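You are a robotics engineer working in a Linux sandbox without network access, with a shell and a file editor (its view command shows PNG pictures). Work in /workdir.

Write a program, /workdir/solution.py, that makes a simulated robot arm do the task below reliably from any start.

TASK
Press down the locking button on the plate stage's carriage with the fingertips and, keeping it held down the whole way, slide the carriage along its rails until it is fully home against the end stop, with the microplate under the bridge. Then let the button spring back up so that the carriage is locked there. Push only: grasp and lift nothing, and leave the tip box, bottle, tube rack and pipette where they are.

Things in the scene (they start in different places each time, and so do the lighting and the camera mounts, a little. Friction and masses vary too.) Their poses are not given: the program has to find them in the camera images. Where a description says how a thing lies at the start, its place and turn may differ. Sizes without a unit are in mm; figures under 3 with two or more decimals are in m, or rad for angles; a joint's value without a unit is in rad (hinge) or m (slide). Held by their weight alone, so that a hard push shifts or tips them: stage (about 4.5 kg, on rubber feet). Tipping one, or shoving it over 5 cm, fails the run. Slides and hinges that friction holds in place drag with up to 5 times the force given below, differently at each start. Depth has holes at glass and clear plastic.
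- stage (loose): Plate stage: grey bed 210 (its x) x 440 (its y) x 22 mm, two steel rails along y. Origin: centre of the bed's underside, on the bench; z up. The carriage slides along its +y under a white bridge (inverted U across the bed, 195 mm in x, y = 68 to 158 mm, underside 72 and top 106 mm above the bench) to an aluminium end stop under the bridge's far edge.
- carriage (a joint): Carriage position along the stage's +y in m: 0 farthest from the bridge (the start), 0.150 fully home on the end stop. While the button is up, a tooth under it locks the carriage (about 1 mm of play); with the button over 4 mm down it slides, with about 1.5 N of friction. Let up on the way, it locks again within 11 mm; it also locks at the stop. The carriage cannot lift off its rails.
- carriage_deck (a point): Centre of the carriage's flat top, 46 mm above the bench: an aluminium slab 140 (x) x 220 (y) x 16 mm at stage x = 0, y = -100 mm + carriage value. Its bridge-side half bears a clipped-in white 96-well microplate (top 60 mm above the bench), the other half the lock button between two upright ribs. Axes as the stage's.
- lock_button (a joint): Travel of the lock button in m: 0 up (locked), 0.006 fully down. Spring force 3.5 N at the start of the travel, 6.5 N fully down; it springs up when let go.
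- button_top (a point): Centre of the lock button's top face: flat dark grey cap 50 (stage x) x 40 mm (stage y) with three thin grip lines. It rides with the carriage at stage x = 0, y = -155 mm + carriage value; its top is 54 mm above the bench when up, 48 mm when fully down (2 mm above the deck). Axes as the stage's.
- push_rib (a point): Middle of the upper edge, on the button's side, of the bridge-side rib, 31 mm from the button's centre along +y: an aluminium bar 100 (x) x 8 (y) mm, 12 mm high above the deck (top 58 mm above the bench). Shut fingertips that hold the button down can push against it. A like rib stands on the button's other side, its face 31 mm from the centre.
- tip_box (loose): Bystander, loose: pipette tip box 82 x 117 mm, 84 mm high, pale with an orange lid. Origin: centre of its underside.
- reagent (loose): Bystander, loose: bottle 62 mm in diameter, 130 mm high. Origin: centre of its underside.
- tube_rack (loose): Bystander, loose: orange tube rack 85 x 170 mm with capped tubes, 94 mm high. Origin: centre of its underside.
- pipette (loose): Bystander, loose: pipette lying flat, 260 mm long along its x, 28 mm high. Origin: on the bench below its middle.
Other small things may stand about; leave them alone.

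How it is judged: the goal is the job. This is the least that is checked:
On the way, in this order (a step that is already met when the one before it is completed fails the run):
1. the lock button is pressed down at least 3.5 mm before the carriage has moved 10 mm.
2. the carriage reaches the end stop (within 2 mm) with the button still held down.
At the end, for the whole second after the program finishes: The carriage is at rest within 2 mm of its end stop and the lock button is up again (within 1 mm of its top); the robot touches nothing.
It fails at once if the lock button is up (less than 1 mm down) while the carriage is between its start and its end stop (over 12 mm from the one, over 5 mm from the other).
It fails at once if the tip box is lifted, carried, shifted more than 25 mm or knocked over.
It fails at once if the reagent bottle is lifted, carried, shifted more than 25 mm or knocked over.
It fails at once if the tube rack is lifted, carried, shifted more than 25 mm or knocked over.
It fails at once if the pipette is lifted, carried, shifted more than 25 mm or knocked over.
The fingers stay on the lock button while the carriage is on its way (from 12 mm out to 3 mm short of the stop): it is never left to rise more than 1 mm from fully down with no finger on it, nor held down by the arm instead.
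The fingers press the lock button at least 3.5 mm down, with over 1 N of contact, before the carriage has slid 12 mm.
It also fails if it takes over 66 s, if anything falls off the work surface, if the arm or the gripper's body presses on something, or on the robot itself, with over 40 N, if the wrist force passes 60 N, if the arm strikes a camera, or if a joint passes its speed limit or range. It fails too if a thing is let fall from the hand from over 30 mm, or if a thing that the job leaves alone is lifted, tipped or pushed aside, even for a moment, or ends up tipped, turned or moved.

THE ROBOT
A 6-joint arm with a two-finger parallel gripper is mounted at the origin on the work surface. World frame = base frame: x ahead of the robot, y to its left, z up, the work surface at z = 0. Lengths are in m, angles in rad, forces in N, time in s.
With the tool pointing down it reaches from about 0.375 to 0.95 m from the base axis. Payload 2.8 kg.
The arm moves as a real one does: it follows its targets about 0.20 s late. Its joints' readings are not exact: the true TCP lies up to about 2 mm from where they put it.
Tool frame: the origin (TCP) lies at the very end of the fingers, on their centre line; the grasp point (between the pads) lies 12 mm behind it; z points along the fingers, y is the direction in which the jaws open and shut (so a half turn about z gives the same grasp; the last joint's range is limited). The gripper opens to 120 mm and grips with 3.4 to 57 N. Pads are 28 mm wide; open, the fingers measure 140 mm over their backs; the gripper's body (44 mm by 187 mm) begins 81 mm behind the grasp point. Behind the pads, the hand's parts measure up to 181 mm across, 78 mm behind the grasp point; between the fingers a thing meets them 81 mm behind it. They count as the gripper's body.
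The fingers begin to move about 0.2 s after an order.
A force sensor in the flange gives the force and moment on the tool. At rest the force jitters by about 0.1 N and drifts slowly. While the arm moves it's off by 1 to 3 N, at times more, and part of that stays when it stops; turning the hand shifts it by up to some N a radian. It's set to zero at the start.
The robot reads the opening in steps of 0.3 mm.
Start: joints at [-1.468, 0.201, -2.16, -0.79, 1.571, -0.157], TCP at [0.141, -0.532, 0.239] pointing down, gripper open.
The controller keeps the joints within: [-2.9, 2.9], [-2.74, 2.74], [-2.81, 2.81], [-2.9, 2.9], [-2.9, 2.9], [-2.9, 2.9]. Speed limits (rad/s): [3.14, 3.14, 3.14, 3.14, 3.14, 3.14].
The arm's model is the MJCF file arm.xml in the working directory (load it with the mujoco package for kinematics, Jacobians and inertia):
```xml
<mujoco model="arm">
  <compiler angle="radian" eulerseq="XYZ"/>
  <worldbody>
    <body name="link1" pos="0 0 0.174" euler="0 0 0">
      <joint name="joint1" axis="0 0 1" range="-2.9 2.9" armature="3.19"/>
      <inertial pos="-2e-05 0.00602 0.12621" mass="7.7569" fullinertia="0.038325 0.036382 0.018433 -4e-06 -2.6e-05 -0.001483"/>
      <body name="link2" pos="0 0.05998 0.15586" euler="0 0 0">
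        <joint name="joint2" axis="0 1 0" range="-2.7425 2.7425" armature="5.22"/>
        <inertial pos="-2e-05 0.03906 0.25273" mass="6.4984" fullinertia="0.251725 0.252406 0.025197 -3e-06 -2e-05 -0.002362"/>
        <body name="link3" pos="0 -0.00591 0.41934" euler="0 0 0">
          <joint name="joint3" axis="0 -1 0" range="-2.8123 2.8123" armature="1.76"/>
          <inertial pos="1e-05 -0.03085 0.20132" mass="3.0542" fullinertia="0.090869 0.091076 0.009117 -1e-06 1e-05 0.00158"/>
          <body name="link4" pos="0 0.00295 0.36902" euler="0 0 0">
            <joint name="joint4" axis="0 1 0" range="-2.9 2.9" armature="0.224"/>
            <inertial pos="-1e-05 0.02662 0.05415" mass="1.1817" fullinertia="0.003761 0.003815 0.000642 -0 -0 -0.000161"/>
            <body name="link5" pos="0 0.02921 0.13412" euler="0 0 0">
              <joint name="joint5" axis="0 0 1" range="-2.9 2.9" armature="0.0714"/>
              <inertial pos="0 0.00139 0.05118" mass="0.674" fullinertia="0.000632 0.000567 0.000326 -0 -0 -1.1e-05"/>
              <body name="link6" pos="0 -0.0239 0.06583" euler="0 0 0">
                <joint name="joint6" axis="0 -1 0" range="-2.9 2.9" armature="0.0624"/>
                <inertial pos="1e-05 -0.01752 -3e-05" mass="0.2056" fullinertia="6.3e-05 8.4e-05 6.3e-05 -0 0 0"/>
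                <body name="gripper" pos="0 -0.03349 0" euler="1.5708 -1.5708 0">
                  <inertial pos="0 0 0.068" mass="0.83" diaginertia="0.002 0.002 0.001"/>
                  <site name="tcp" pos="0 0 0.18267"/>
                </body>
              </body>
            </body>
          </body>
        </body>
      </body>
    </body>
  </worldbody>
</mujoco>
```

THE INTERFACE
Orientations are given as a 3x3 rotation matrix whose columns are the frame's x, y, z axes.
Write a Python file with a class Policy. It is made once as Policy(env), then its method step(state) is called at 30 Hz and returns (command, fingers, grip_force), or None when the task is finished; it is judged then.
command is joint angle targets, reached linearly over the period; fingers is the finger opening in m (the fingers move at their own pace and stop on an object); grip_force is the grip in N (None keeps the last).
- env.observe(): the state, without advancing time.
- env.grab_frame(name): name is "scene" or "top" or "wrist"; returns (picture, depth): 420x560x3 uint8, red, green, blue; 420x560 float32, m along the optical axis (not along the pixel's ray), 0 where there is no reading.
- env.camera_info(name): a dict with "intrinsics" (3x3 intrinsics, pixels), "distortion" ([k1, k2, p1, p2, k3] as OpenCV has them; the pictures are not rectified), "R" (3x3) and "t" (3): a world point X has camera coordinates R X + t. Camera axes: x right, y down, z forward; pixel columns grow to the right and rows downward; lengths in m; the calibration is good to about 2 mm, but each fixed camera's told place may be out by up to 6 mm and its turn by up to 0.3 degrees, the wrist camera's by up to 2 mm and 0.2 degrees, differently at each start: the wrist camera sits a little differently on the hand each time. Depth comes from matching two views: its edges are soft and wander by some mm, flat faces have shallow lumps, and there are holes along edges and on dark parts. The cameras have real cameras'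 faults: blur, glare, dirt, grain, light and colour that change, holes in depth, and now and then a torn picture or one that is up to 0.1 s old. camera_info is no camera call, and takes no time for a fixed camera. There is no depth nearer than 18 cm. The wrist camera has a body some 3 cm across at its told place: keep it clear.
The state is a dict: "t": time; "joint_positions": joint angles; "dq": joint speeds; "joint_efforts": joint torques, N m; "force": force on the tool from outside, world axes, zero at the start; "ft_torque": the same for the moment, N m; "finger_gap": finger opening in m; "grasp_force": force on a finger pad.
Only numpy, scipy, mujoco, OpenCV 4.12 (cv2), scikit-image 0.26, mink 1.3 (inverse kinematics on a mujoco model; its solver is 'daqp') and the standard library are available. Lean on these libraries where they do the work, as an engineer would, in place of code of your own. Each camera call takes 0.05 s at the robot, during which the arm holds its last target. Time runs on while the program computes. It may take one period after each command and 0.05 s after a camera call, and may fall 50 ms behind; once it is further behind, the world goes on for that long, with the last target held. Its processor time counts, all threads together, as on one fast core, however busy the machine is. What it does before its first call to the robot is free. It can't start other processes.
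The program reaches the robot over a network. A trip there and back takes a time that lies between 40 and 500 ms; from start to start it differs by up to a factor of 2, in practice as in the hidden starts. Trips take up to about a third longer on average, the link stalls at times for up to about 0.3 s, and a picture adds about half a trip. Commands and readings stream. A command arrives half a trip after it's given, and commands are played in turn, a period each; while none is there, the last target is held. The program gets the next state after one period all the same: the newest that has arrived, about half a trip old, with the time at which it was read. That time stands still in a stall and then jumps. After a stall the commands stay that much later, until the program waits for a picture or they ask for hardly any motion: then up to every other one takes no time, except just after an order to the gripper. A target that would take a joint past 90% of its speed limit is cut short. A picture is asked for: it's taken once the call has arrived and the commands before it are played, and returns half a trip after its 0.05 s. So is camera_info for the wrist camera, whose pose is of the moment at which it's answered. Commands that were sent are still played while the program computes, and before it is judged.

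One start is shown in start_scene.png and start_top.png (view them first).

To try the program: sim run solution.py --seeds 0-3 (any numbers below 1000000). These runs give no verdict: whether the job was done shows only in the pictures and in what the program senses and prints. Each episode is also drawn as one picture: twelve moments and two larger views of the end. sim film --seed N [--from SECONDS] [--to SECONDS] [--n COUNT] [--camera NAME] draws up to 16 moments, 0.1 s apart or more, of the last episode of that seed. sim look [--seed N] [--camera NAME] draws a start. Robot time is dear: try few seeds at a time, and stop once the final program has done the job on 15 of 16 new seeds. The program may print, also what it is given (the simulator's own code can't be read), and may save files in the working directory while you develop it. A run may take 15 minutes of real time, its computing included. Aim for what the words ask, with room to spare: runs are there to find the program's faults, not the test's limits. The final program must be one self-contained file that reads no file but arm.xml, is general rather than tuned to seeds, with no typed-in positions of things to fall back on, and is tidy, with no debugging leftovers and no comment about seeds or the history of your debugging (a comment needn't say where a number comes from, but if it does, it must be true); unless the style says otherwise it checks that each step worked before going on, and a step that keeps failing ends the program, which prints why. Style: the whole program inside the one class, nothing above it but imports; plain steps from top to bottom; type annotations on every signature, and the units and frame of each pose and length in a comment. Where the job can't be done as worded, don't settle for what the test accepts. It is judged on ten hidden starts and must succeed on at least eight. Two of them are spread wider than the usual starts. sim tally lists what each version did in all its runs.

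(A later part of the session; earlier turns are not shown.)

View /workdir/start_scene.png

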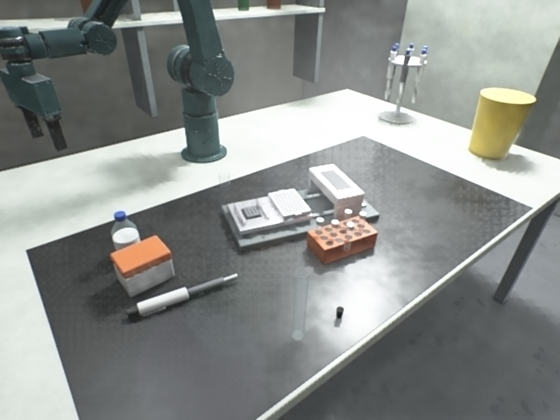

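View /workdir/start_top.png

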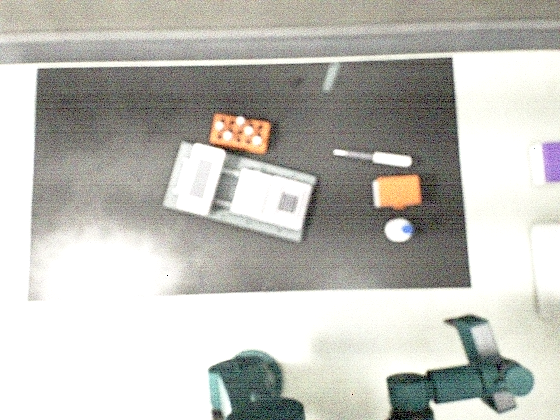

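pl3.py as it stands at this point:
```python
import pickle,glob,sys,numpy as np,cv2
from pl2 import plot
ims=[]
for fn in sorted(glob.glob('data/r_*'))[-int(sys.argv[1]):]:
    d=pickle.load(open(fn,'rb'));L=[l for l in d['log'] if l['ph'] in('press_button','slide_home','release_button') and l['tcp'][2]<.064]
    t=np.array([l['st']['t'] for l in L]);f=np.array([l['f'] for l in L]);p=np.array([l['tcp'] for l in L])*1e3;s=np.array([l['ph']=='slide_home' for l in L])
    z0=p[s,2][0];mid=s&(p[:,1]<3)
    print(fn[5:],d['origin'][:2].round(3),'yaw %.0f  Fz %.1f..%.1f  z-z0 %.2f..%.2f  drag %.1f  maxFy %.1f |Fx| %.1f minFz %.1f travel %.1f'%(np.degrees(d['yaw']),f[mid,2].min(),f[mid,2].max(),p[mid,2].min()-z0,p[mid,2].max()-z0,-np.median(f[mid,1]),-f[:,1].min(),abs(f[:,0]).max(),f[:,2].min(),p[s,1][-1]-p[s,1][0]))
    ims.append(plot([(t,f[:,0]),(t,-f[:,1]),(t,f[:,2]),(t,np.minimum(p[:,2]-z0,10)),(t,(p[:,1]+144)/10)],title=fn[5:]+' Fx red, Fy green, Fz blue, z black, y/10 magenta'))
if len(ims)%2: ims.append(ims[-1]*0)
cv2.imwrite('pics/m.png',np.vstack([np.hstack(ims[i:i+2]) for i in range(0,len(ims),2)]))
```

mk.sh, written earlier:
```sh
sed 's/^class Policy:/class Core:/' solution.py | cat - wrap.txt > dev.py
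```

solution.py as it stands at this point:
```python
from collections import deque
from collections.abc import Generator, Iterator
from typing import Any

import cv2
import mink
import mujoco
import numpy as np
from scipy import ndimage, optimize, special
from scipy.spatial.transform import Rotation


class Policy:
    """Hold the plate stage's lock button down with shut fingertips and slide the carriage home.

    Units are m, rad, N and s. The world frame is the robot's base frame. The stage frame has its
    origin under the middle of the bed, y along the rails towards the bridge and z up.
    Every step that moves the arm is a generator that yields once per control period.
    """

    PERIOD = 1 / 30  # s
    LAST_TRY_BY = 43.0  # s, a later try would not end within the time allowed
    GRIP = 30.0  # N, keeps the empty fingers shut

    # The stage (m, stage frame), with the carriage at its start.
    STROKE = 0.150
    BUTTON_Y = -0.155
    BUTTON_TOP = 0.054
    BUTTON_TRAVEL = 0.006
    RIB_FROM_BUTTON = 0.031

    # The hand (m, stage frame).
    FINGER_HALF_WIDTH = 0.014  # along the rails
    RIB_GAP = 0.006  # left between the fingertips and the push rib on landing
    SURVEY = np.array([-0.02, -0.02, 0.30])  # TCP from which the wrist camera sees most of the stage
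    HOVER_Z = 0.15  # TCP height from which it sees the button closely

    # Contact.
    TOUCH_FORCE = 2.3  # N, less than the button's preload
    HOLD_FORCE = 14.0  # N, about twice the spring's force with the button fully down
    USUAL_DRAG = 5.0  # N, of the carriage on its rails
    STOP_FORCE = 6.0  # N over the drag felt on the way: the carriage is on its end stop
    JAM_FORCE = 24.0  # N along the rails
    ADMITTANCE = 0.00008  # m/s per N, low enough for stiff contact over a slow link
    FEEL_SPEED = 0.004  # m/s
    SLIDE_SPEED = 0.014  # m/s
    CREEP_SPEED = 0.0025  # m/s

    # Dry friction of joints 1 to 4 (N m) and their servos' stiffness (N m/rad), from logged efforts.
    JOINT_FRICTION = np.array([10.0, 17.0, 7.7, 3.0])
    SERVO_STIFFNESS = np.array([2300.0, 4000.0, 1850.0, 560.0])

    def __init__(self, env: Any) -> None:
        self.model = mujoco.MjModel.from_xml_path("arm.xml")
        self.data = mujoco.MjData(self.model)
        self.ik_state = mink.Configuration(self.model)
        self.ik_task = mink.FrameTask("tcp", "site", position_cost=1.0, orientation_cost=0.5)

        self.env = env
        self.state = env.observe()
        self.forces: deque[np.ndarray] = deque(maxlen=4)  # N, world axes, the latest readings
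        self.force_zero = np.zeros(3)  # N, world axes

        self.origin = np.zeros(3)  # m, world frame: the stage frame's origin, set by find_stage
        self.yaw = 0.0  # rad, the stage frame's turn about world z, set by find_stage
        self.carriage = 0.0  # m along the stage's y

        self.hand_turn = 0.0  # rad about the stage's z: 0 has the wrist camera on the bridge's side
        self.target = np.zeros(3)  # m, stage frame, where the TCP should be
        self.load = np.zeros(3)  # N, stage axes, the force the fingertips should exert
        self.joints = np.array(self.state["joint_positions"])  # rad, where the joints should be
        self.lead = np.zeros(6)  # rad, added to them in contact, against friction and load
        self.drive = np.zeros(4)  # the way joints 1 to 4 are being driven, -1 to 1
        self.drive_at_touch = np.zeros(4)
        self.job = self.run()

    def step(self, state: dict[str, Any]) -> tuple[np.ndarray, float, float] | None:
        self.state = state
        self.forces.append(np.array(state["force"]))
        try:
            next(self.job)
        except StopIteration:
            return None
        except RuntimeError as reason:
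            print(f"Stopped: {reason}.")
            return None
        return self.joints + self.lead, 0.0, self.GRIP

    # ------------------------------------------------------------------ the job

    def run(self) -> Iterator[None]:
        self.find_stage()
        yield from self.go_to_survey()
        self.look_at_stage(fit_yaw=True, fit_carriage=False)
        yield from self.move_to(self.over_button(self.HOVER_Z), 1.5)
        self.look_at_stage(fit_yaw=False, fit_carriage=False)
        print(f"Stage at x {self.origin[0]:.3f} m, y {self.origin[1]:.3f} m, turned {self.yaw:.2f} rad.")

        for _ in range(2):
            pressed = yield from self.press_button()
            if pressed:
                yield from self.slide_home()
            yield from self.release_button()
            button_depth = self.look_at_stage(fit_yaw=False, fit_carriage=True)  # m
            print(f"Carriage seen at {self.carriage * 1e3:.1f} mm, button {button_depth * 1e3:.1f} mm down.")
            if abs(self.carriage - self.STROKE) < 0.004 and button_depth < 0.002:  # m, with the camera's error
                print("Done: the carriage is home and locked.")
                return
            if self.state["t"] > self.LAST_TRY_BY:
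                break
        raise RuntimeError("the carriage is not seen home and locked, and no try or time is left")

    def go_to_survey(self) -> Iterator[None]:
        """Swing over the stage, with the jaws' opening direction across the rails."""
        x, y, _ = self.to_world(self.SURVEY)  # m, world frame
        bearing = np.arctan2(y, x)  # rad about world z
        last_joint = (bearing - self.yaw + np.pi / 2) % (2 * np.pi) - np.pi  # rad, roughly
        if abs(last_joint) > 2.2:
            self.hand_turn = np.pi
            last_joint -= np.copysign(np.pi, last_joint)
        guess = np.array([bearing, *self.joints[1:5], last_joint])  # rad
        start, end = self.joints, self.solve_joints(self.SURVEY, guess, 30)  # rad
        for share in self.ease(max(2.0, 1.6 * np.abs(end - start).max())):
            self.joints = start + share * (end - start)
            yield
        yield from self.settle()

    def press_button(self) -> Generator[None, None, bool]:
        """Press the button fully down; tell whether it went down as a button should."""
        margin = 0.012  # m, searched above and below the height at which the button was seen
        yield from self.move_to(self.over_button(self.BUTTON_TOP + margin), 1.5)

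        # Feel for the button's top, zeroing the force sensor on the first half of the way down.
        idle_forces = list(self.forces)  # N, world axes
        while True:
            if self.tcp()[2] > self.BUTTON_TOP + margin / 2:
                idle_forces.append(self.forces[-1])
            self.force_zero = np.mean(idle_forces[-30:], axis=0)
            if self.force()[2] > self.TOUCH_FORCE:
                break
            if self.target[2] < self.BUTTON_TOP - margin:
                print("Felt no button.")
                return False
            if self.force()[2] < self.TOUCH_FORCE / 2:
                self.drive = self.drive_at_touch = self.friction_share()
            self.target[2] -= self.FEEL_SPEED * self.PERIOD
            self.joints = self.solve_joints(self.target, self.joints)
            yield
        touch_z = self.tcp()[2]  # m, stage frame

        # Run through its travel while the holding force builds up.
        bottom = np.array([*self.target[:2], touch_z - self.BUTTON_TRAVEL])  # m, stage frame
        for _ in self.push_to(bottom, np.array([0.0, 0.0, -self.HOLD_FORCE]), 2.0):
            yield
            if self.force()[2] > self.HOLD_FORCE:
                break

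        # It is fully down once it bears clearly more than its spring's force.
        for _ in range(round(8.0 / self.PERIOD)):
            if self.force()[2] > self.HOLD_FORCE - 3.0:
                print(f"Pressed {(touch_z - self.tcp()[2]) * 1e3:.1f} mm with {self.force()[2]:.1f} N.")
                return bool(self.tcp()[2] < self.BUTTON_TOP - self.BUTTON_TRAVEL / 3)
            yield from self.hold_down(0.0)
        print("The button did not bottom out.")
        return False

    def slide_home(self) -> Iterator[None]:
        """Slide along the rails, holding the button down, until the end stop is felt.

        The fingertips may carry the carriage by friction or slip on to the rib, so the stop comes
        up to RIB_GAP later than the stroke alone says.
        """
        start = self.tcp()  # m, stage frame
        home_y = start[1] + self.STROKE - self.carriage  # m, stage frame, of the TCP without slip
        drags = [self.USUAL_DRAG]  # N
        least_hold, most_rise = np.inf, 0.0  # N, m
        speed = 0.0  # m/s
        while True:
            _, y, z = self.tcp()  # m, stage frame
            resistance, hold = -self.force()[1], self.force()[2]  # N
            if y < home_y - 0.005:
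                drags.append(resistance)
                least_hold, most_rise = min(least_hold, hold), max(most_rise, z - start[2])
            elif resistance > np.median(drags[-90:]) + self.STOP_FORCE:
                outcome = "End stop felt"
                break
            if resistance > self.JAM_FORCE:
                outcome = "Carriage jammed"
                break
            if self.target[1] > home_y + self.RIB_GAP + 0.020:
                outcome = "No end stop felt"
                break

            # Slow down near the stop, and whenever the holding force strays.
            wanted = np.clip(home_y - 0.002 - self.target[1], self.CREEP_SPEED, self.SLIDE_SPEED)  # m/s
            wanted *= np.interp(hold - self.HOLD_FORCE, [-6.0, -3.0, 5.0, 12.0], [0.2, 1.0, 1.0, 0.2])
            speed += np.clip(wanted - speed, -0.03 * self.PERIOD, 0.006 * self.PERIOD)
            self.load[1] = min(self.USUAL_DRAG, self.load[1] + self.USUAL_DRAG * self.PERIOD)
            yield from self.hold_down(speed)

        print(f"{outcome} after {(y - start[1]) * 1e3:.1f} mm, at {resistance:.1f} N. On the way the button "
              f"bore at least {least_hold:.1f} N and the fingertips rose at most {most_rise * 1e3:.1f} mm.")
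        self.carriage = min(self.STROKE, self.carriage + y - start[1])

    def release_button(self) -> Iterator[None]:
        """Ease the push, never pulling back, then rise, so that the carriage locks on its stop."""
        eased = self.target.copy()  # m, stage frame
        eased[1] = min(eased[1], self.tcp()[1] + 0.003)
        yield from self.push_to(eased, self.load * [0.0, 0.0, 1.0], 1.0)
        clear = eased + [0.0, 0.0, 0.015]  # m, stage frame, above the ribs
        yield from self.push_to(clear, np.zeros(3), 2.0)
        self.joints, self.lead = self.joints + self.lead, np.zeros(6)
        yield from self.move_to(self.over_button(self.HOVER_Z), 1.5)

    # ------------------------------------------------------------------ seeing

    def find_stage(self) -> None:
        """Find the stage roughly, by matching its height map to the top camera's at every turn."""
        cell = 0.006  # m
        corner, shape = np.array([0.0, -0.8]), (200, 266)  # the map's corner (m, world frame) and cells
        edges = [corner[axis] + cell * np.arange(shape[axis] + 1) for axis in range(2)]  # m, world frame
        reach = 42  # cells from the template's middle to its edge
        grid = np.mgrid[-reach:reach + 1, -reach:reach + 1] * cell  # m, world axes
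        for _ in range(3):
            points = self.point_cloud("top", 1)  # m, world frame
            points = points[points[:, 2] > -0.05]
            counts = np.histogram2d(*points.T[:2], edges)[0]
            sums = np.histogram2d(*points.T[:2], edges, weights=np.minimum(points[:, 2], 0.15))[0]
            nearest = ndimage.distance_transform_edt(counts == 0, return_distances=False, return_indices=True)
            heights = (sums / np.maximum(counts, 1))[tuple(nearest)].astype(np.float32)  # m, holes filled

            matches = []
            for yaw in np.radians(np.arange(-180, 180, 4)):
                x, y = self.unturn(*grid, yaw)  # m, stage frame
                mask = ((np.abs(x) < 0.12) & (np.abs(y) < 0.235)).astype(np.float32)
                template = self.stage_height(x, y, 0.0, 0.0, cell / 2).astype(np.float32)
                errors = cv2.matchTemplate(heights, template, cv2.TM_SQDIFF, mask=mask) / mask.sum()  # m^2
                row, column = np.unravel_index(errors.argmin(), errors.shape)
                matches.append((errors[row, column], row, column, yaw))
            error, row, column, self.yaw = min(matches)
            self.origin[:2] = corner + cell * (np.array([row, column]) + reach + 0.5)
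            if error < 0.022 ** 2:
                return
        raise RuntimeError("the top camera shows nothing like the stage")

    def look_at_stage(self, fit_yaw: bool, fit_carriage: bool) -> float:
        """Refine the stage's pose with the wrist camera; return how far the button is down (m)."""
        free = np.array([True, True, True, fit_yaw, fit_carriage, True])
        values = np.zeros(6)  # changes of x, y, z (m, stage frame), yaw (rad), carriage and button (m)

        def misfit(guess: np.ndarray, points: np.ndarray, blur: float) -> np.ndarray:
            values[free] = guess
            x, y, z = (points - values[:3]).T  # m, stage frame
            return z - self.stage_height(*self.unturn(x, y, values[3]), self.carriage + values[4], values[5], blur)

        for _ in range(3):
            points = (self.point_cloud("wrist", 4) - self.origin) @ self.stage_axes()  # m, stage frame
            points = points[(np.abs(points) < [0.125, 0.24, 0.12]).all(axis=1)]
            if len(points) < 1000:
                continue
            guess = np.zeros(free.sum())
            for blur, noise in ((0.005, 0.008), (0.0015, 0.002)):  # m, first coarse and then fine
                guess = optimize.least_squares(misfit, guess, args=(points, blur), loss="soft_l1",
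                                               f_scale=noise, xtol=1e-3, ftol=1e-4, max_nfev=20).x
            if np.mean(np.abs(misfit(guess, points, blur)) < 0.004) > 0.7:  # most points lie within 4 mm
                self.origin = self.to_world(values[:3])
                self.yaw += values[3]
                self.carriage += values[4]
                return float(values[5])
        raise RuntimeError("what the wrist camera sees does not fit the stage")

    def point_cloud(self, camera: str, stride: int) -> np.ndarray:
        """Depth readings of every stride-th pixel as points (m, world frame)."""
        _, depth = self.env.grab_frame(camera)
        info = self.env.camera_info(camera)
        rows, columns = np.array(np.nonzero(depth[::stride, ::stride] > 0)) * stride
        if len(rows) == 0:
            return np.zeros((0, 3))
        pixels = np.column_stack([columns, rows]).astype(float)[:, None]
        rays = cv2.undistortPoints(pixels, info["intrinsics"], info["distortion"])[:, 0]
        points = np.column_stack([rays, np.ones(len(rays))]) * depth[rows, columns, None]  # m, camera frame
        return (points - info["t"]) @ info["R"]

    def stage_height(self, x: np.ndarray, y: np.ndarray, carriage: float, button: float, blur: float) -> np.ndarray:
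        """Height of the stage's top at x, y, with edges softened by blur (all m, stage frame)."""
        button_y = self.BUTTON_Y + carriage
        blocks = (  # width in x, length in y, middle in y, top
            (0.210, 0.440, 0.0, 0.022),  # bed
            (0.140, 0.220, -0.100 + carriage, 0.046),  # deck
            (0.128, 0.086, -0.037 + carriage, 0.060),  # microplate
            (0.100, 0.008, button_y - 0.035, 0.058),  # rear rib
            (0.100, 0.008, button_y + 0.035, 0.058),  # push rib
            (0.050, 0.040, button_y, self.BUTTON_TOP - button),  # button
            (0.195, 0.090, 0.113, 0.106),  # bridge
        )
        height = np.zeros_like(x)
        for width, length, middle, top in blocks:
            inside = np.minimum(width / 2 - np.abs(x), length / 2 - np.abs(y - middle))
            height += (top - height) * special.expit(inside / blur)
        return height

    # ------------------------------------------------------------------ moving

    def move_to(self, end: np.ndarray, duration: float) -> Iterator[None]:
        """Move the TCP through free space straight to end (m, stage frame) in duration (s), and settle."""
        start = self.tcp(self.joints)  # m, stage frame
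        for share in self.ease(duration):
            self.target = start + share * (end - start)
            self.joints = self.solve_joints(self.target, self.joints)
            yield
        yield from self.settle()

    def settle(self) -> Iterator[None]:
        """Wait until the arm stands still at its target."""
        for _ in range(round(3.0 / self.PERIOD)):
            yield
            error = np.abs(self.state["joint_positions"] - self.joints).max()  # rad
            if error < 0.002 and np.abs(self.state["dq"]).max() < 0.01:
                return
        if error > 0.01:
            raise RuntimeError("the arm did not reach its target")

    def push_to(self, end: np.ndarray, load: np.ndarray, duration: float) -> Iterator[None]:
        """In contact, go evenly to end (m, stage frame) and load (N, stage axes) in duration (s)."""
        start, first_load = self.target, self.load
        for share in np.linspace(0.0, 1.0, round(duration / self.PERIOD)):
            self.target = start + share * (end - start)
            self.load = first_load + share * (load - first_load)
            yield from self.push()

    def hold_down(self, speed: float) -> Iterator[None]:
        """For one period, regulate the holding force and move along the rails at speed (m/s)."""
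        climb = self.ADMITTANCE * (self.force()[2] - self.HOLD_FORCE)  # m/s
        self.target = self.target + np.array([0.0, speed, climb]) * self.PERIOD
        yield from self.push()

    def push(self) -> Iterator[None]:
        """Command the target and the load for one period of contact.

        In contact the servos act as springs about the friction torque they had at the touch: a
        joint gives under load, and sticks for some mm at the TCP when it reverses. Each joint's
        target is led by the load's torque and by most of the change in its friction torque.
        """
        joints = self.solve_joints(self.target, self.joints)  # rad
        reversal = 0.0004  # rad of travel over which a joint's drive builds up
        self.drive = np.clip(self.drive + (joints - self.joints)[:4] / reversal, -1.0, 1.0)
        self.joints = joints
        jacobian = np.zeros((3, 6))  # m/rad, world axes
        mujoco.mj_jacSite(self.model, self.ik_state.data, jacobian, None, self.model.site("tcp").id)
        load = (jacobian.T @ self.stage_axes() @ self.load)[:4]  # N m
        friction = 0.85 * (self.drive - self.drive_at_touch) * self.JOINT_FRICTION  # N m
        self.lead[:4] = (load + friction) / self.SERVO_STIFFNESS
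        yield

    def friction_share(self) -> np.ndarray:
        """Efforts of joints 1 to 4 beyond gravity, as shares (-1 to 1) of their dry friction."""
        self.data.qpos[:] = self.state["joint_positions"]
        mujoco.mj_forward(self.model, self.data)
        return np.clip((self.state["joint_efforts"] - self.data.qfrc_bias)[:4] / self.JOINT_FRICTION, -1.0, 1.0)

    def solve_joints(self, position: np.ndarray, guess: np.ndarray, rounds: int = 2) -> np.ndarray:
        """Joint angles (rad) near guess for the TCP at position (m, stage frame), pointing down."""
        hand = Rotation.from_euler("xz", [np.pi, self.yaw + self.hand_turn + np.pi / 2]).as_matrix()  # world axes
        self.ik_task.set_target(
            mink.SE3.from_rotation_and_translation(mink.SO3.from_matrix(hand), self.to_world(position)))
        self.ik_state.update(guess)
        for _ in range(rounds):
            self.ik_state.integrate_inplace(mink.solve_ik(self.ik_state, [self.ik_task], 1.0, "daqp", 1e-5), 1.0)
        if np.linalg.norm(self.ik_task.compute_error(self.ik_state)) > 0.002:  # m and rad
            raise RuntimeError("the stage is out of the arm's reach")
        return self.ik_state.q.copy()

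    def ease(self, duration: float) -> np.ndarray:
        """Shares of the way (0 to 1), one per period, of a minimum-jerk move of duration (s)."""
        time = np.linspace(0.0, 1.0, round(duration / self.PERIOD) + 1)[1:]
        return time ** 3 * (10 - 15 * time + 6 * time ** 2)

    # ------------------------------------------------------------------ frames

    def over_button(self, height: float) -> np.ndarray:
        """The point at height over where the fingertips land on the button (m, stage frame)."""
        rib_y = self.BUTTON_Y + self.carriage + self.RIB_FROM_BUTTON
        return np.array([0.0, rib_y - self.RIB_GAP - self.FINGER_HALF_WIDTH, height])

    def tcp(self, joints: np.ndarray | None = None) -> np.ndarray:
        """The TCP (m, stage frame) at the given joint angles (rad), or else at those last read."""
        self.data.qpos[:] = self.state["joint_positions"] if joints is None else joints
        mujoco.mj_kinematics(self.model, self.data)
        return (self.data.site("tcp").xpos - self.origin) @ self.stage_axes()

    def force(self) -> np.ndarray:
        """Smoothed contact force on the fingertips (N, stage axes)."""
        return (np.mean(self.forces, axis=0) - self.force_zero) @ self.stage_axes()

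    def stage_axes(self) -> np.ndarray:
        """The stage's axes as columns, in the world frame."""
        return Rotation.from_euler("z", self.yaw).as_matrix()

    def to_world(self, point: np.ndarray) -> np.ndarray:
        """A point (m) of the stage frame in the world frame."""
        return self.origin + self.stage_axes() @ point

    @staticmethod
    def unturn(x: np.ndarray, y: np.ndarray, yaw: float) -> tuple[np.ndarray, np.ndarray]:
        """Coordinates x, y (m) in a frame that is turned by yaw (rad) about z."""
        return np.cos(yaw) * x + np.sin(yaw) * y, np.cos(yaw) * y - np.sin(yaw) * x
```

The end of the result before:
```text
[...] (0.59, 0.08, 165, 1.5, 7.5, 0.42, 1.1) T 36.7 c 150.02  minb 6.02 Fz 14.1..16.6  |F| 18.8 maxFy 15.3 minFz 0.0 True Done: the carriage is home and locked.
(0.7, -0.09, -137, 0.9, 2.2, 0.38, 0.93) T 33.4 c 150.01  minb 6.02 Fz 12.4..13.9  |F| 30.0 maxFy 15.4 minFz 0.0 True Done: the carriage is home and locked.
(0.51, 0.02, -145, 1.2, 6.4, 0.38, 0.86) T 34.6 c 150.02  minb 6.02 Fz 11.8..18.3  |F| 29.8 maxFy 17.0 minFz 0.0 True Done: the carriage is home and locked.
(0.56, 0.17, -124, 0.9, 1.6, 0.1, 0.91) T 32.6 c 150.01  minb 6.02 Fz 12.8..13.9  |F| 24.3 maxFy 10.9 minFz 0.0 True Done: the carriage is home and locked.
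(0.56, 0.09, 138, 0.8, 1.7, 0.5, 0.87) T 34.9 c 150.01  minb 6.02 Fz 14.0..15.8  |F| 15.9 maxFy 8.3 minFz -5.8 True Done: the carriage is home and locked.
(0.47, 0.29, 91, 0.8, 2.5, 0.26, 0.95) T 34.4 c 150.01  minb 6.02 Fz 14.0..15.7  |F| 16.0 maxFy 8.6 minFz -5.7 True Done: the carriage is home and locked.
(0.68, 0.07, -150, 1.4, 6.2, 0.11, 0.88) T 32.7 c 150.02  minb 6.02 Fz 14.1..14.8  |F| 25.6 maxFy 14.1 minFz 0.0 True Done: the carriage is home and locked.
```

```bash
cd /workdir; sh mk.sh; sed -e 's/abs(last_joint) > 2.2/True/' -e 's/for _ in range(2):/for tr in range(2):/' -e 's/if abs(self.carriage - self.STROKE) < 0.004/if tr and abs(self.carriage - self.STROKE) < 0.004/' dev.py > dev2.py; sim run dev2.py --seeds 2; python pl3.py 1
```

View /workdir/pics/m.png

```text
seed 2: ran (60.28 s, 0.49 s of it while the program computed)
  peaks (forces smoothed over 0.04 s; joint_speed as a share of its limit): {'wrist_N': 23.11, 'joint_speed': 0.36}
  printed:
    look 4.0 [580.1  -1.2   1. ] -3.95 0.0 0.5
    look 7.2 [580.6  -0.6  -0. ] -3.95 0.0 0.5
    Stage at x 0.581 m, y -0.001 m, turned -0.07 rad.
    Pressed 5.5 mm with 11.4 N.
    End stop felt after 150.6 mm, at 8.7 N. On the way the button bore at least 8.7 N and the fingertips rose at most 0.0 mm.
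    look 39.1 [ 5.801e+02 -2.300e+00 -1.000e-01] -3.95 151.9 0.2
    Carriage seen at 151.9 mm, button 0.2 mm down.
    Pressed 5.9 mm with 11.5 N.
    End stop felt after 0.4 mm, at 11.0 N. On the way the button bore at least inf N and the fingertips rose at most 0.0 mm.
    look 57.8 [ 5.803e+02 -2.300e+00 -1.000e-01] -3.95 151.9 0.2
    Carriage seen at 151.9 mm, button 0.2 mm down.
    Done: the carriage is home and locked.
    /workdir/data/r_1799215489.16_580.pkl
seed 2 drawn, picture: /workdir/pics/film_9_2.png
1 run
r_1799215489.16_580.pkl [ 0.58  -0.002] yaw -4  Fz 8.7..19.3  z-z0 -0.17..0.04  drag 2.5  maxFy 13.6 |Fx| 9.7 minFz -1.2 travel 152.5
```

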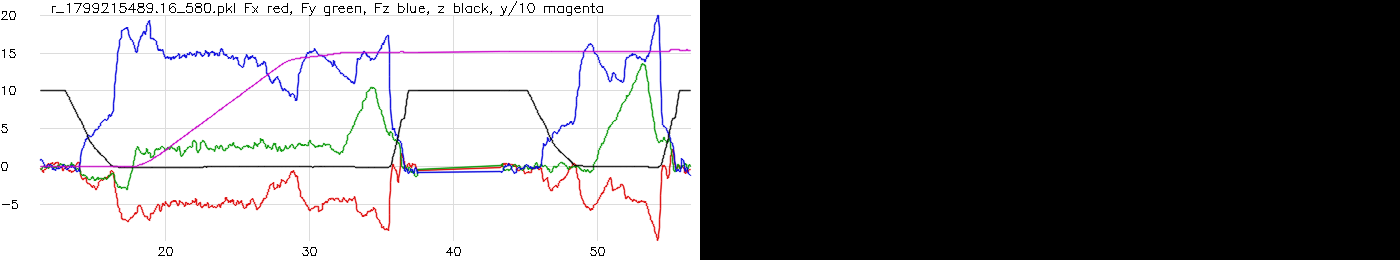

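```bash
cd /workdir; sed -i 's/least_hold, most_rise = np.inf, 0.0/least_hold, most_rise = self.force()[2], 0.0/' solution.py; sim run solution.py --seeds 100-107
```

```text
seed 100: ran (39.25 s, 0.41 s of it while the program computed)
  peaks (forces smoothed over 0.04 s; joint_speed as a share of its limit): {'wrist_N': 24.25, 'joint_speed': 0.37}
  printed:
    Stage at x 0.649 m, y 0.144 m, turned -0.12 rad.
    Pressed 6.1 mm with 11.1 N.
    End stop felt after 150.4 mm, at 8.2 N. On the way the button bore at least 11.1 N and the fingertips rose at most 0.0 mm.
    Carriage seen at 151.2 mm, button 0.3 mm down.
    Done: the carriage is home and locked.
seed 101: ran (47.83 s, 0.4 s of it while the program computed)
  peaks (forces smoothed over 0.04 s; joint_speed as a share of its limit): {'wrist_N': 22.53, 'joint_speed': 0.36}
  printed:
    Stage at x 0.516 m, y 0.118 m, turned 0.49 rad.
    Pressed 6.1 mm with 11.2 N.
    End stop felt after 157.1 mm, at 12.7 N. On the way the button bore at least 7.0 N and the fingertips rose at most 0.0 mm.
    Carriage seen at 151.7 mm, button 0.1 mm down.
    Done: the carriage is home and locked.
seed 102: ran (41.43 s, 0.41 s of it while the program computed)
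  peaks (forces smoothed over 0.04 s; joint_speed as a share of its limit): {'wrist_N': 18.46, 'joint_speed': 0.37}
  printed:
    Stage at x 0.506 m, y 0.074 m, turned 0.24 rad.
    Pressed 6.1 mm with 11.2 N.
    End stop felt after 150.6 mm, at 9.3 N. On the way the button bore at least 11.2 N and the fingertips rose at most 0.0 mm.
    Carriage seen at 151.8 mm, button 0.2 mm down.
    Done: the carriage is home and locked.
seed 103: ran (48.26 s, 0.42 s of it while the program computed)
  peaks (forces smoothed over 0.04 s; joint_speed as a share of its limit): {'wrist_N': 19.52, 'joint_speed': 0.37}
  printed:
    Stage at x 0.488 m, y -0.024 m, turned 0.09 rad.
    Pressed 5.9 mm with 11.6 N.
    End stop felt after 157.7 mm, at 13.6 N. On the way the button bore at least 7.5 N and the fingertips rose at most 0.0 mm.
    Carriage seen at 151.3 mm, button 0.2 mm down.
    Done: the carriage is home and locked.
seed 104: ran (42.33 s, 0.42 s of it while the program computed)
  peaks (forces smoothed over 0.04 s; joint_speed as a share of its limit): {'wrist_N': 27.09, 'joint_speed': 0.37}
  printed:
    Stage at x 0.457 m, y 0.193 m, turned -0.05 rad.
    Pressed 6.1 mm with 11.6 N.
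    End stop felt after 150.6 mm, at 11.4 N. On the way the button bore at least 7.3 N and the fingertips rose at most 0.0 mm.
    Carriage seen at 151.8 mm, button 0.1 mm down.
    Done: the carriage is home and locked.
seed 105: ran (42.48 s, 0.37 s of it while the program computed)
  peaks (forces smoothed over 0.04 s; joint_speed as a share of its limit): {'wrist_N': 20.72, 'joint_speed': 0.37}
  printed:
    Stage at x 0.511 m, y 0.048 m, turned 0.09 rad.
    Pressed 5.8 mm with 11.2 N.
    End stop felt after 154.3 mm, at 12.0 N. On the way the button bore at least 9.5 N and the fingertips rose at most 0.0 mm.
    Carriage seen at 151.1 mm, button 0.2 mm down.
    Done: the carriage is home and locked.
seed 106: ran (48.58 s, 0.4 s of it while the program computed)
  peaks (forces smoothed over 0.04 s; joint_speed as a share of its limit): {'wrist_N': 22.48, 'joint_speed': 0.37}
  printed:
    Stage at x 0.475 m, y -0.091 m, turned -0.08 rad.
    Pressed 5.8 mm with 11.2 N.
    End stop felt after 156.3 mm, at 14.0 N. On the way the button bore at least 7.1 N and the fingertips rose at most 0.0 mm.
    Carriage seen at 151.8 mm, button 0.3 mm down.
    Done: the carriage is home and locked.
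seed 107: ran (41.51 s, 0.41 s of it while the program computed)
  peaks (forces smoothed over 0.04 s; joint_speed as a share of its limit): {'wrist_N': 15.8, 'joint_speed': 0.37}
  printed:
    Stage at x 0.603 m, y 0.143 m, turned 0.63 rad.
    Pressed 6.1 mm with 11.0 N.
    End stop felt after 150.9 mm, at 9.6 N. On the way the button bore at least 9.6 N and the fingertips rose at most 0.1 mm.
    Carriage seen at 151.5 mm, button 0.1 mm down.
    Done: the carriage is home and locked.
seed 100 drawn, picture: /workdir/pics/film_17_100.png
seed 101 drawn, picture: /workdir/pics/film_17_101.png
seed 102 drawn, picture: /workdir/pics/film_17_102.png
seed 103 drawn, picture: /workdir/pics/film_17_103.png
seed 104 drawn, picture: /workdir/pics/film_17_104.png
seed 105 drawn, picture: /workdir/pics/film_17_105.png
seed 106 drawn, picture: /workdir/pics/film_17_106.png
seed 107 drawn, picture: /workdir/pics/film_17_107.png
8 run
```

```bash
cd /workdir; sim run solution.py --seeds 108-115; sim tally; python -c "
import cv2,glob,numpy as np
ims=[]
for s in range(100,116):
    im=cv2.imread(sorted(glob.glob(f'pics/film_*_{s}.png'))[-1]);e=cv2.resize(im[675:],(800,300),interpolation=cv2.INTER_AREA)
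    a=np.vstack([cv2.resize(im[:225,:300],(200,150)),cv2.resize(im[450:675,900:],(200,150))]);ims.append(np.hstack([a,e]))
for k in (0,1): cv2.imwrite(f'pics/end{k}.png',np.vstack([np.hstack(ims[i:i+2]) for i in range(8*k,8*k+8,2)]))"
```

View /workdir/pics/end0.png

View /workdir/pics/end1.png

```text
seed 108: ran (40.28 s, 0.36 s of it while the program computed)
  peaks (forces smoothed over 0.04 s; joint_speed as a share of its limit): {'wrist_N': 21.83, 'joint_speed': 0.37}
  printed:
    Stage at x 0.661 m, y 0.043 m, turned 0.02 rad.
    Pressed 5.9 mm with 11.3 N.
    End stop felt after 150.5 mm, at 9.5 N. On the way the button bore at least 9.7 N and the fingertips rose at most 0.0 mm.
    Carriage seen at 151.8 mm, button 0.1 mm down.
    Done: the carriage is home and locked.
seed 109: ran (40.14 s, 0.39 s of it while the program computed)
  peaks (forces smoothed over 0.04 s; joint_speed as a share of its limit): {'wrist_N': 28.94, 'joint_speed': 0.37}
  printed:
    Stage at x 0.604 m, y 0.207 m, turned -0.36 rad.
    Pressed 6.0 mm with 11.3 N.
    End stop felt after 150.3 mm, at 8.7 N. On the way the button bore at least 11.3 N and the fingertips rose at most 0.0 mm.
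    Carriage seen at 151.1 mm, button 0.2 mm down.
    Done: the carriage is home and locked.
seed 110: ran (46.51 s, 0.5 s of it while the program computed)
  peaks (forces smoothed over 0.04 s; joint_speed as a share of its limit): {'wrist_N': 23.21, 'joint_speed': 0.37}
  printed:
    Stage at x 0.647 m, y 0.039 m, turned 0.06 rad.
    Pressed 6.1 mm with 11.0 N.
    End stop felt after 154.7 mm, at 12.8 N. On the way the button bore at least 9.2 N and the fingertips rose at most 0.0 mm.
    Carriage seen at 152.0 mm, button 0.1 mm down.
    Done: the carriage is home and locked.
seed 111: ran (46.88 s, 0.4 s of it while the program computed)
  peaks (forces smoothed over 0.04 s; joint_speed as a share of its limit): {'wrist_N': 29.4, 'joint_speed': 0.37}
  printed:
    Stage at x 0.501 m, y 0.112 m, turned 0.65 rad.
    Pressed 5.9 mm with 11.3 N.
    End stop felt after 155.0 mm, at 11.4 N. On the way the button bore at least 9.4 N and the fingertips rose at most 0.1 mm.
    Carriage seen at 151.7 mm, button 0.2 mm down.
    Done: the carriage is home and locked.
seed 112: ran (40.44 s, 0.33 s of it while the program computed)
  peaks (forces smoothed over 0.04 s; joint_speed as a share of its limit): {'wrist_N': 27.74, 'joint_speed': 0.37}
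  printed:
    Stage at x 0.500 m, y 0.097 m, turned -0.35 rad.
    Pressed 6.1 mm with 11.6 N.
    End stop felt after 150.6 mm, at 11.2 N. On the way the button bore at least 8.5 N and the fingertips rose at most 0.0 mm.
    Carriage seen at 151.7 mm, button -0.1 mm down.
    Done: the carriage is home and locked.
seed 113: ran (41.61 s, 0.45 s of it while the program computed)
  peaks (forces smoothed over 0.04 s; joint_speed as a share of its limit): {'wrist_N': 18.98, 'joint_speed': 0.37}
  printed:
    Stage at x 0.429 m, y -0.050 m, turned -0.11 rad.
    Pressed 6.1 mm with 11.4 N.
    End stop felt after 150.7 mm, at 8.8 N. On the way the button bore at least 10.3 N and the fingertips rose at most 0.0 mm.
    Carriage seen at 151.5 mm, button 0.3 mm down.
    Done: the carriage is home and locked.
seed 114: ran (44.25 s, 0.28 s of it while the program computed)
  peaks (forces smoothed over 0.04 s; joint_speed as a share of its limit): {'wrist_N': 22.97, 'joint_speed': 0.37}
  printed:
    Stage at x 0.468 m, y -0.022 m, turned -0.14 rad.
    Pressed 5.6 mm with 11.6 N.
    End stop felt after 151.8 mm, at 14.0 N. On the way the button bore at least 11.3 N and the fingertips rose at most 0.0 mm.
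    Carriage seen at 151.2 mm, button 0.1 mm down.
    Done: the carriage is home and locked.
seed 115: ran (40.79 s, 0.31 s of it while the program computed)
  peaks (forces smoothed over 0.04 s; joint_speed as a share of its limit): {'wrist_N': 23.85, 'joint_speed': 0.37}
  printed:
    Stage at x 0.496 m, y 0.179 m, turned 0.04 rad.
    Pressed 6.1 mm with 11.3 N.
    End stop felt after 150.6 mm, at 10.3 N. On the way the button bore at least 10.0 N and the fingertips rose at most 0.0 mm.
    Carriage seen at 151.6 mm, button 0.3 mm down.
    Done: the carriage is home and locked.
seed 108 drawn, picture: /workdir/pics/film_25_108.png
seed 109 drawn, picture: /workdir/pics/film_25_109.png
seed 110 drawn, picture: /workdir/pics/film_25_110.png
seed 111 drawn, picture: /workdir/pics/film_25_111.png
seed 112 drawn, picture: /workdir/pics/film_25_112.png
seed 113 drawn, picture: /workdir/pics/film_25_113.png
seed 114 drawn, picture: /workdir/pics/film_25_114.png
seed 115 drawn, picture: /workdir/pics/film_25_115.png
8 run
version 1, probe0.py: 1 runs, on seeds 1; peak wrist force 1 N, highest fall 0 mm, largest shift of a thing to be left alone 0 mm
version 2, probe1.py: 1 runs, on seeds 1; peak wrist force 25 N, highest fall 0 mm, largest shift of a thing to be left alone 0 mm
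version 3, dev.py: 2 runs, on seeds 1,3; peak wrist force 21 N, highest fall 0 mm, largest shift of a thing to be left alone 0 mm
version 4, dev.py: 4 runs, on seeds 4-7; peak wrist force 31 N, highest fall 0 mm, largest shift of a thing to be left alone 0 mm
version 5, dev2.py: 1 runs, on seeds 2; peak wrist force 23 N, highest fall 0 mm, largest shift of a thing to be left alone 0 mm
version 6, solution.py as it stands: 16 runs, on seeds 100-115; peak wrist force 29 N, highest fall 0 mm, largest shift of a thing to be left alone 0 mm
```

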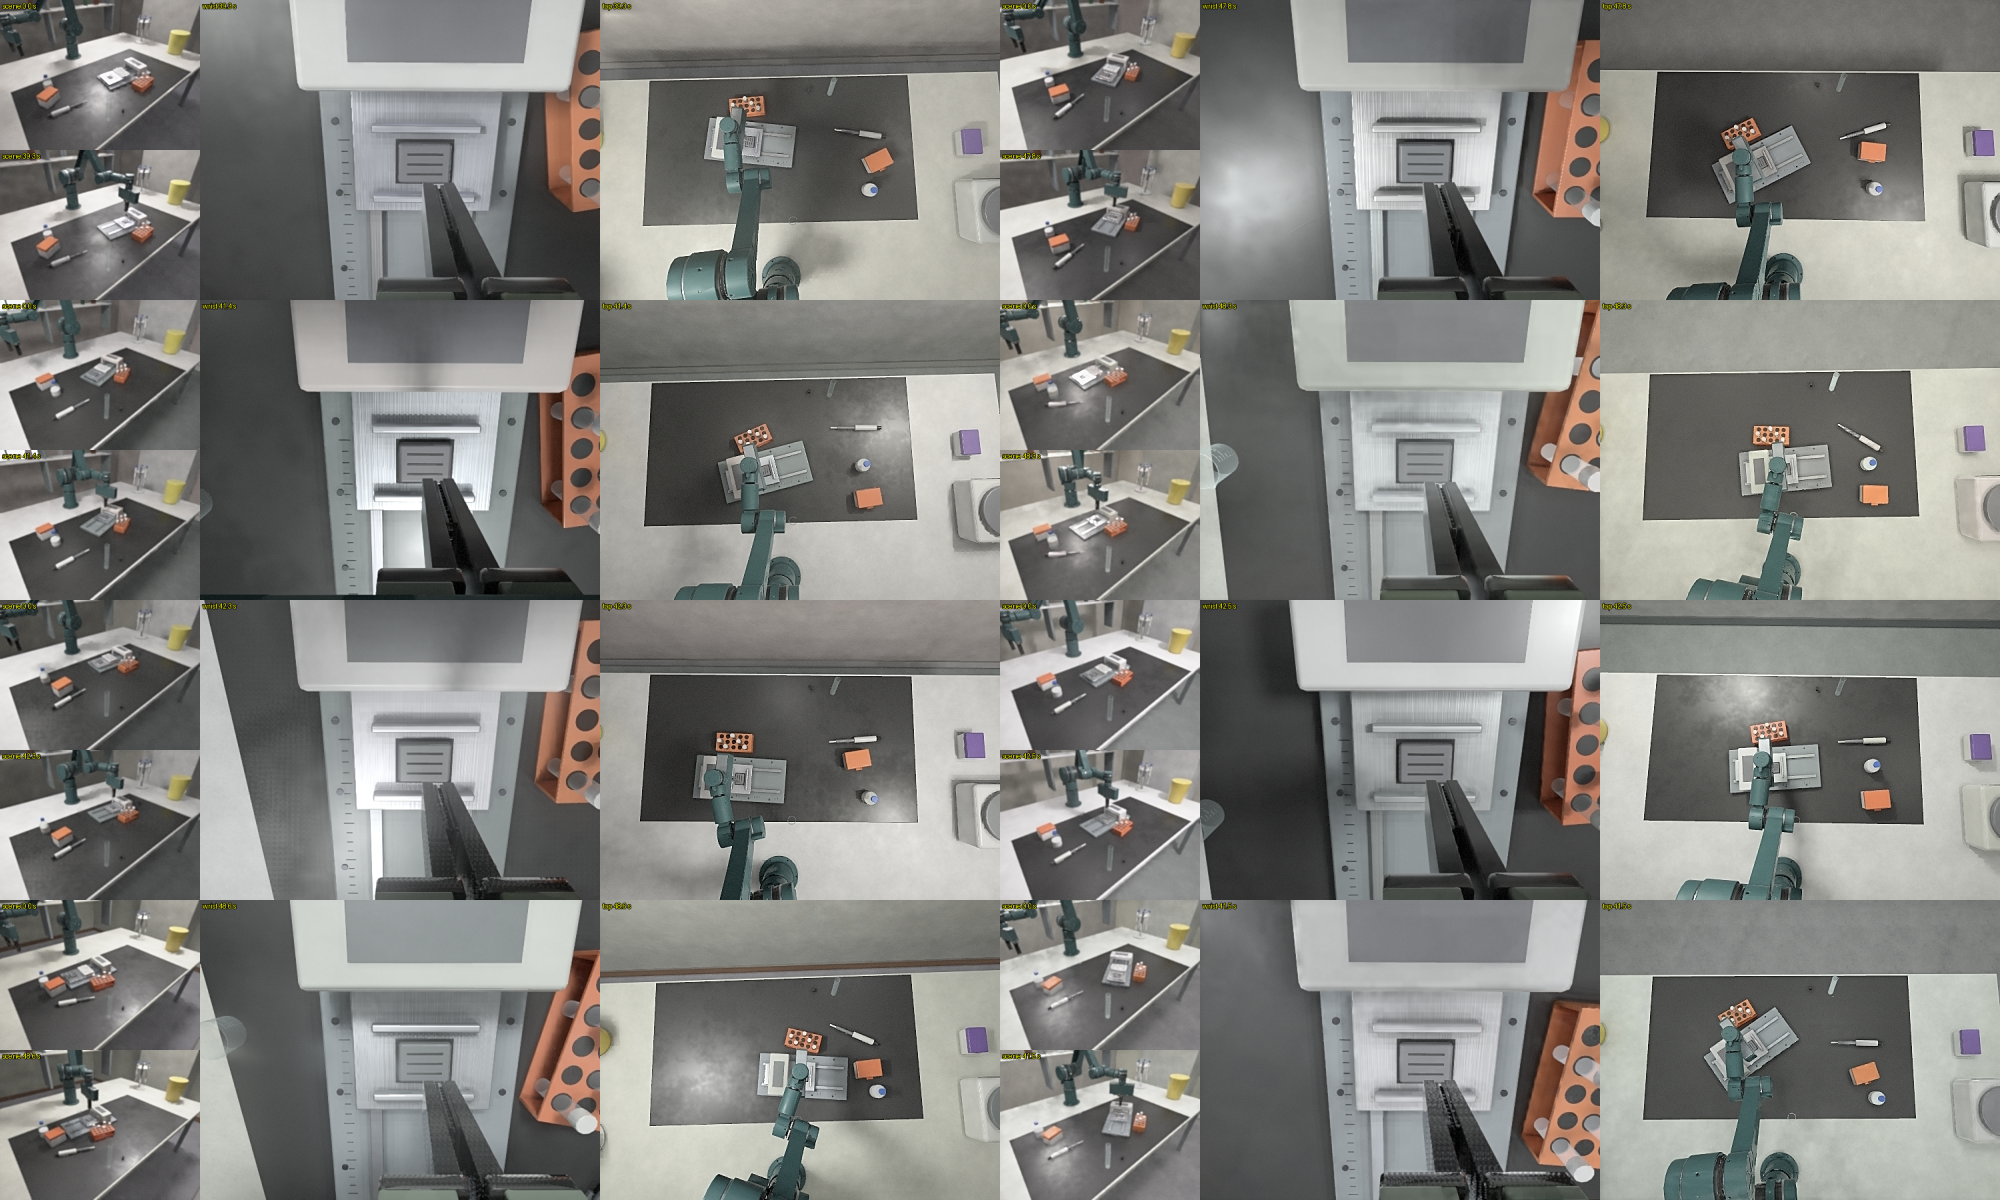

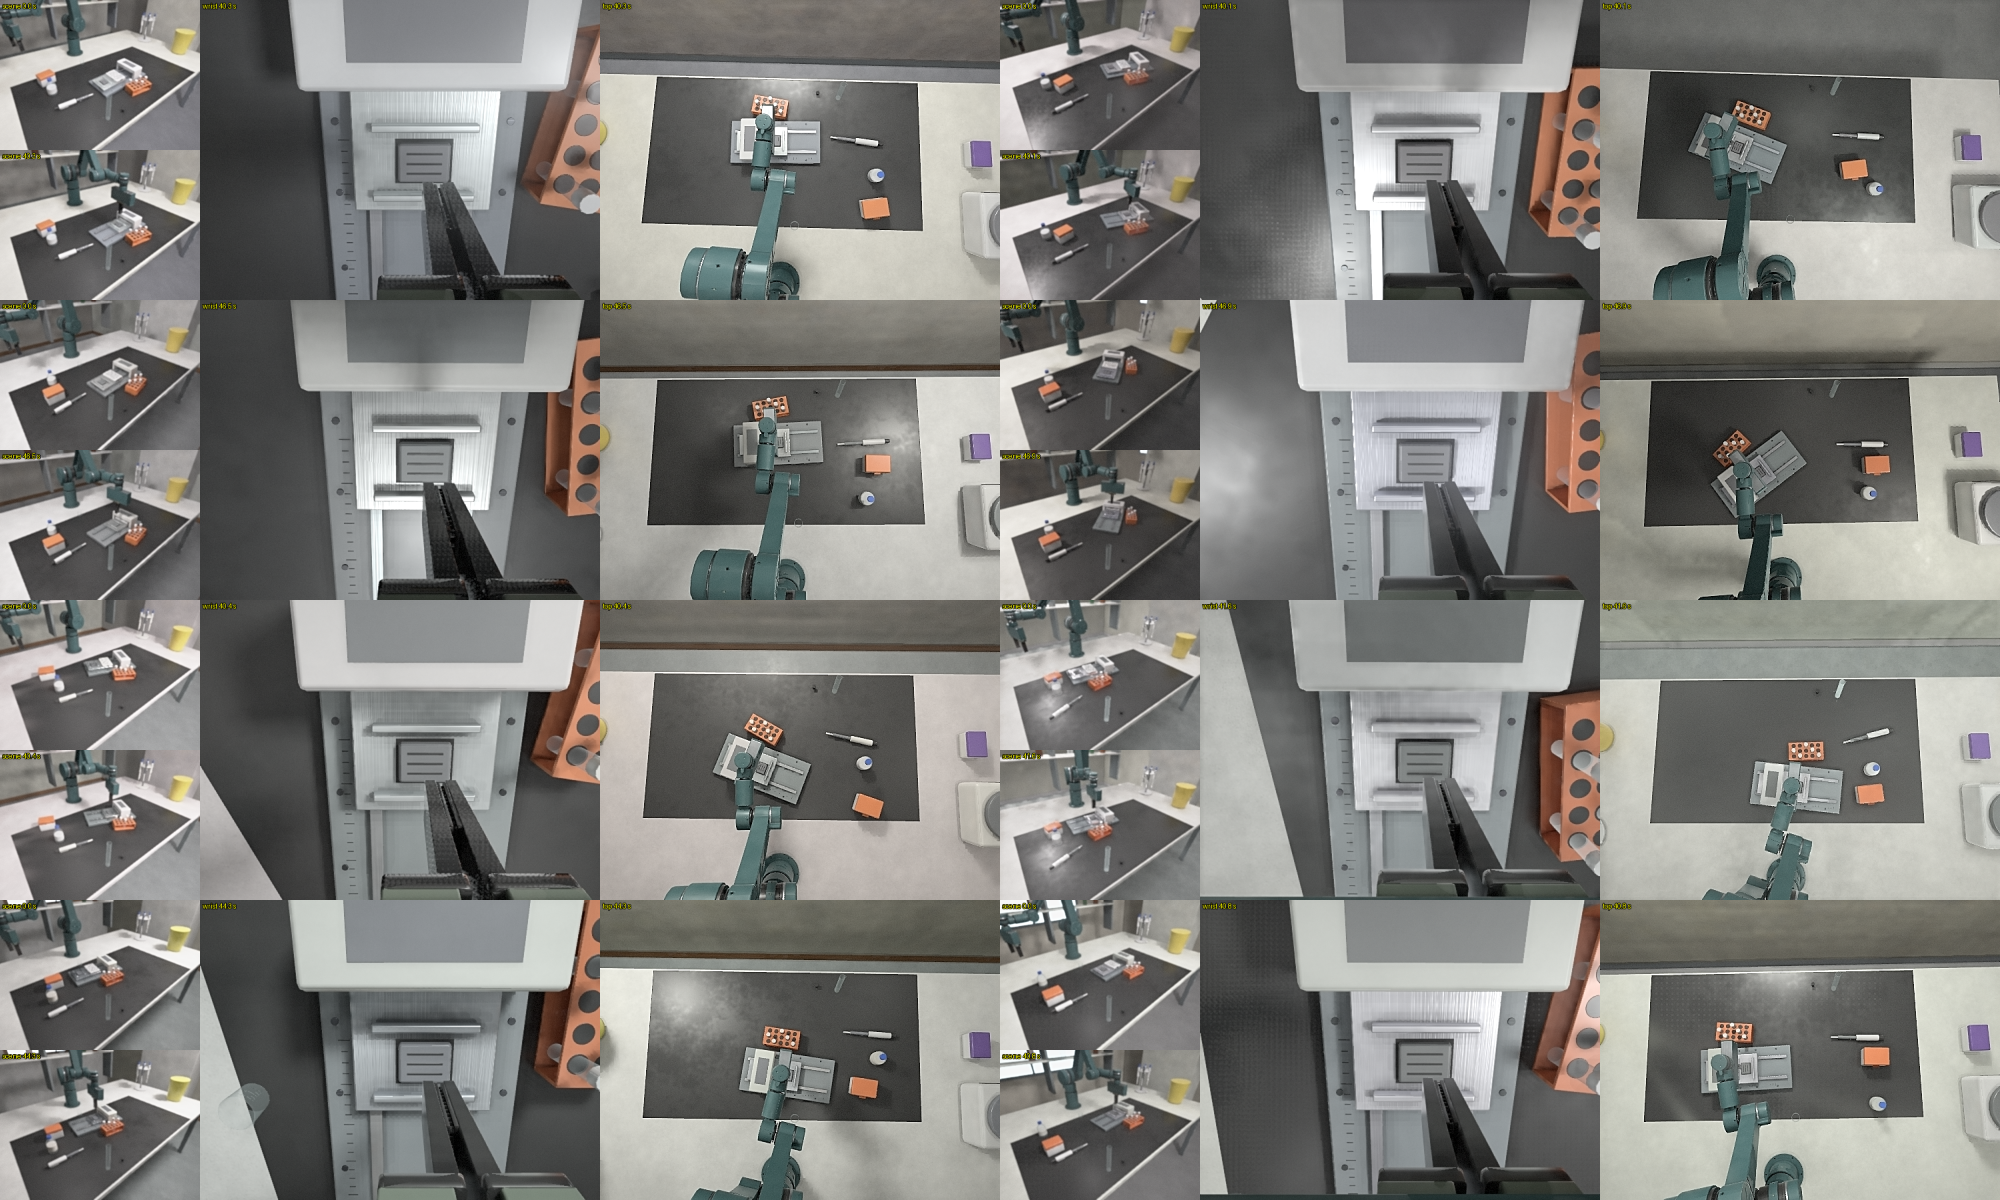

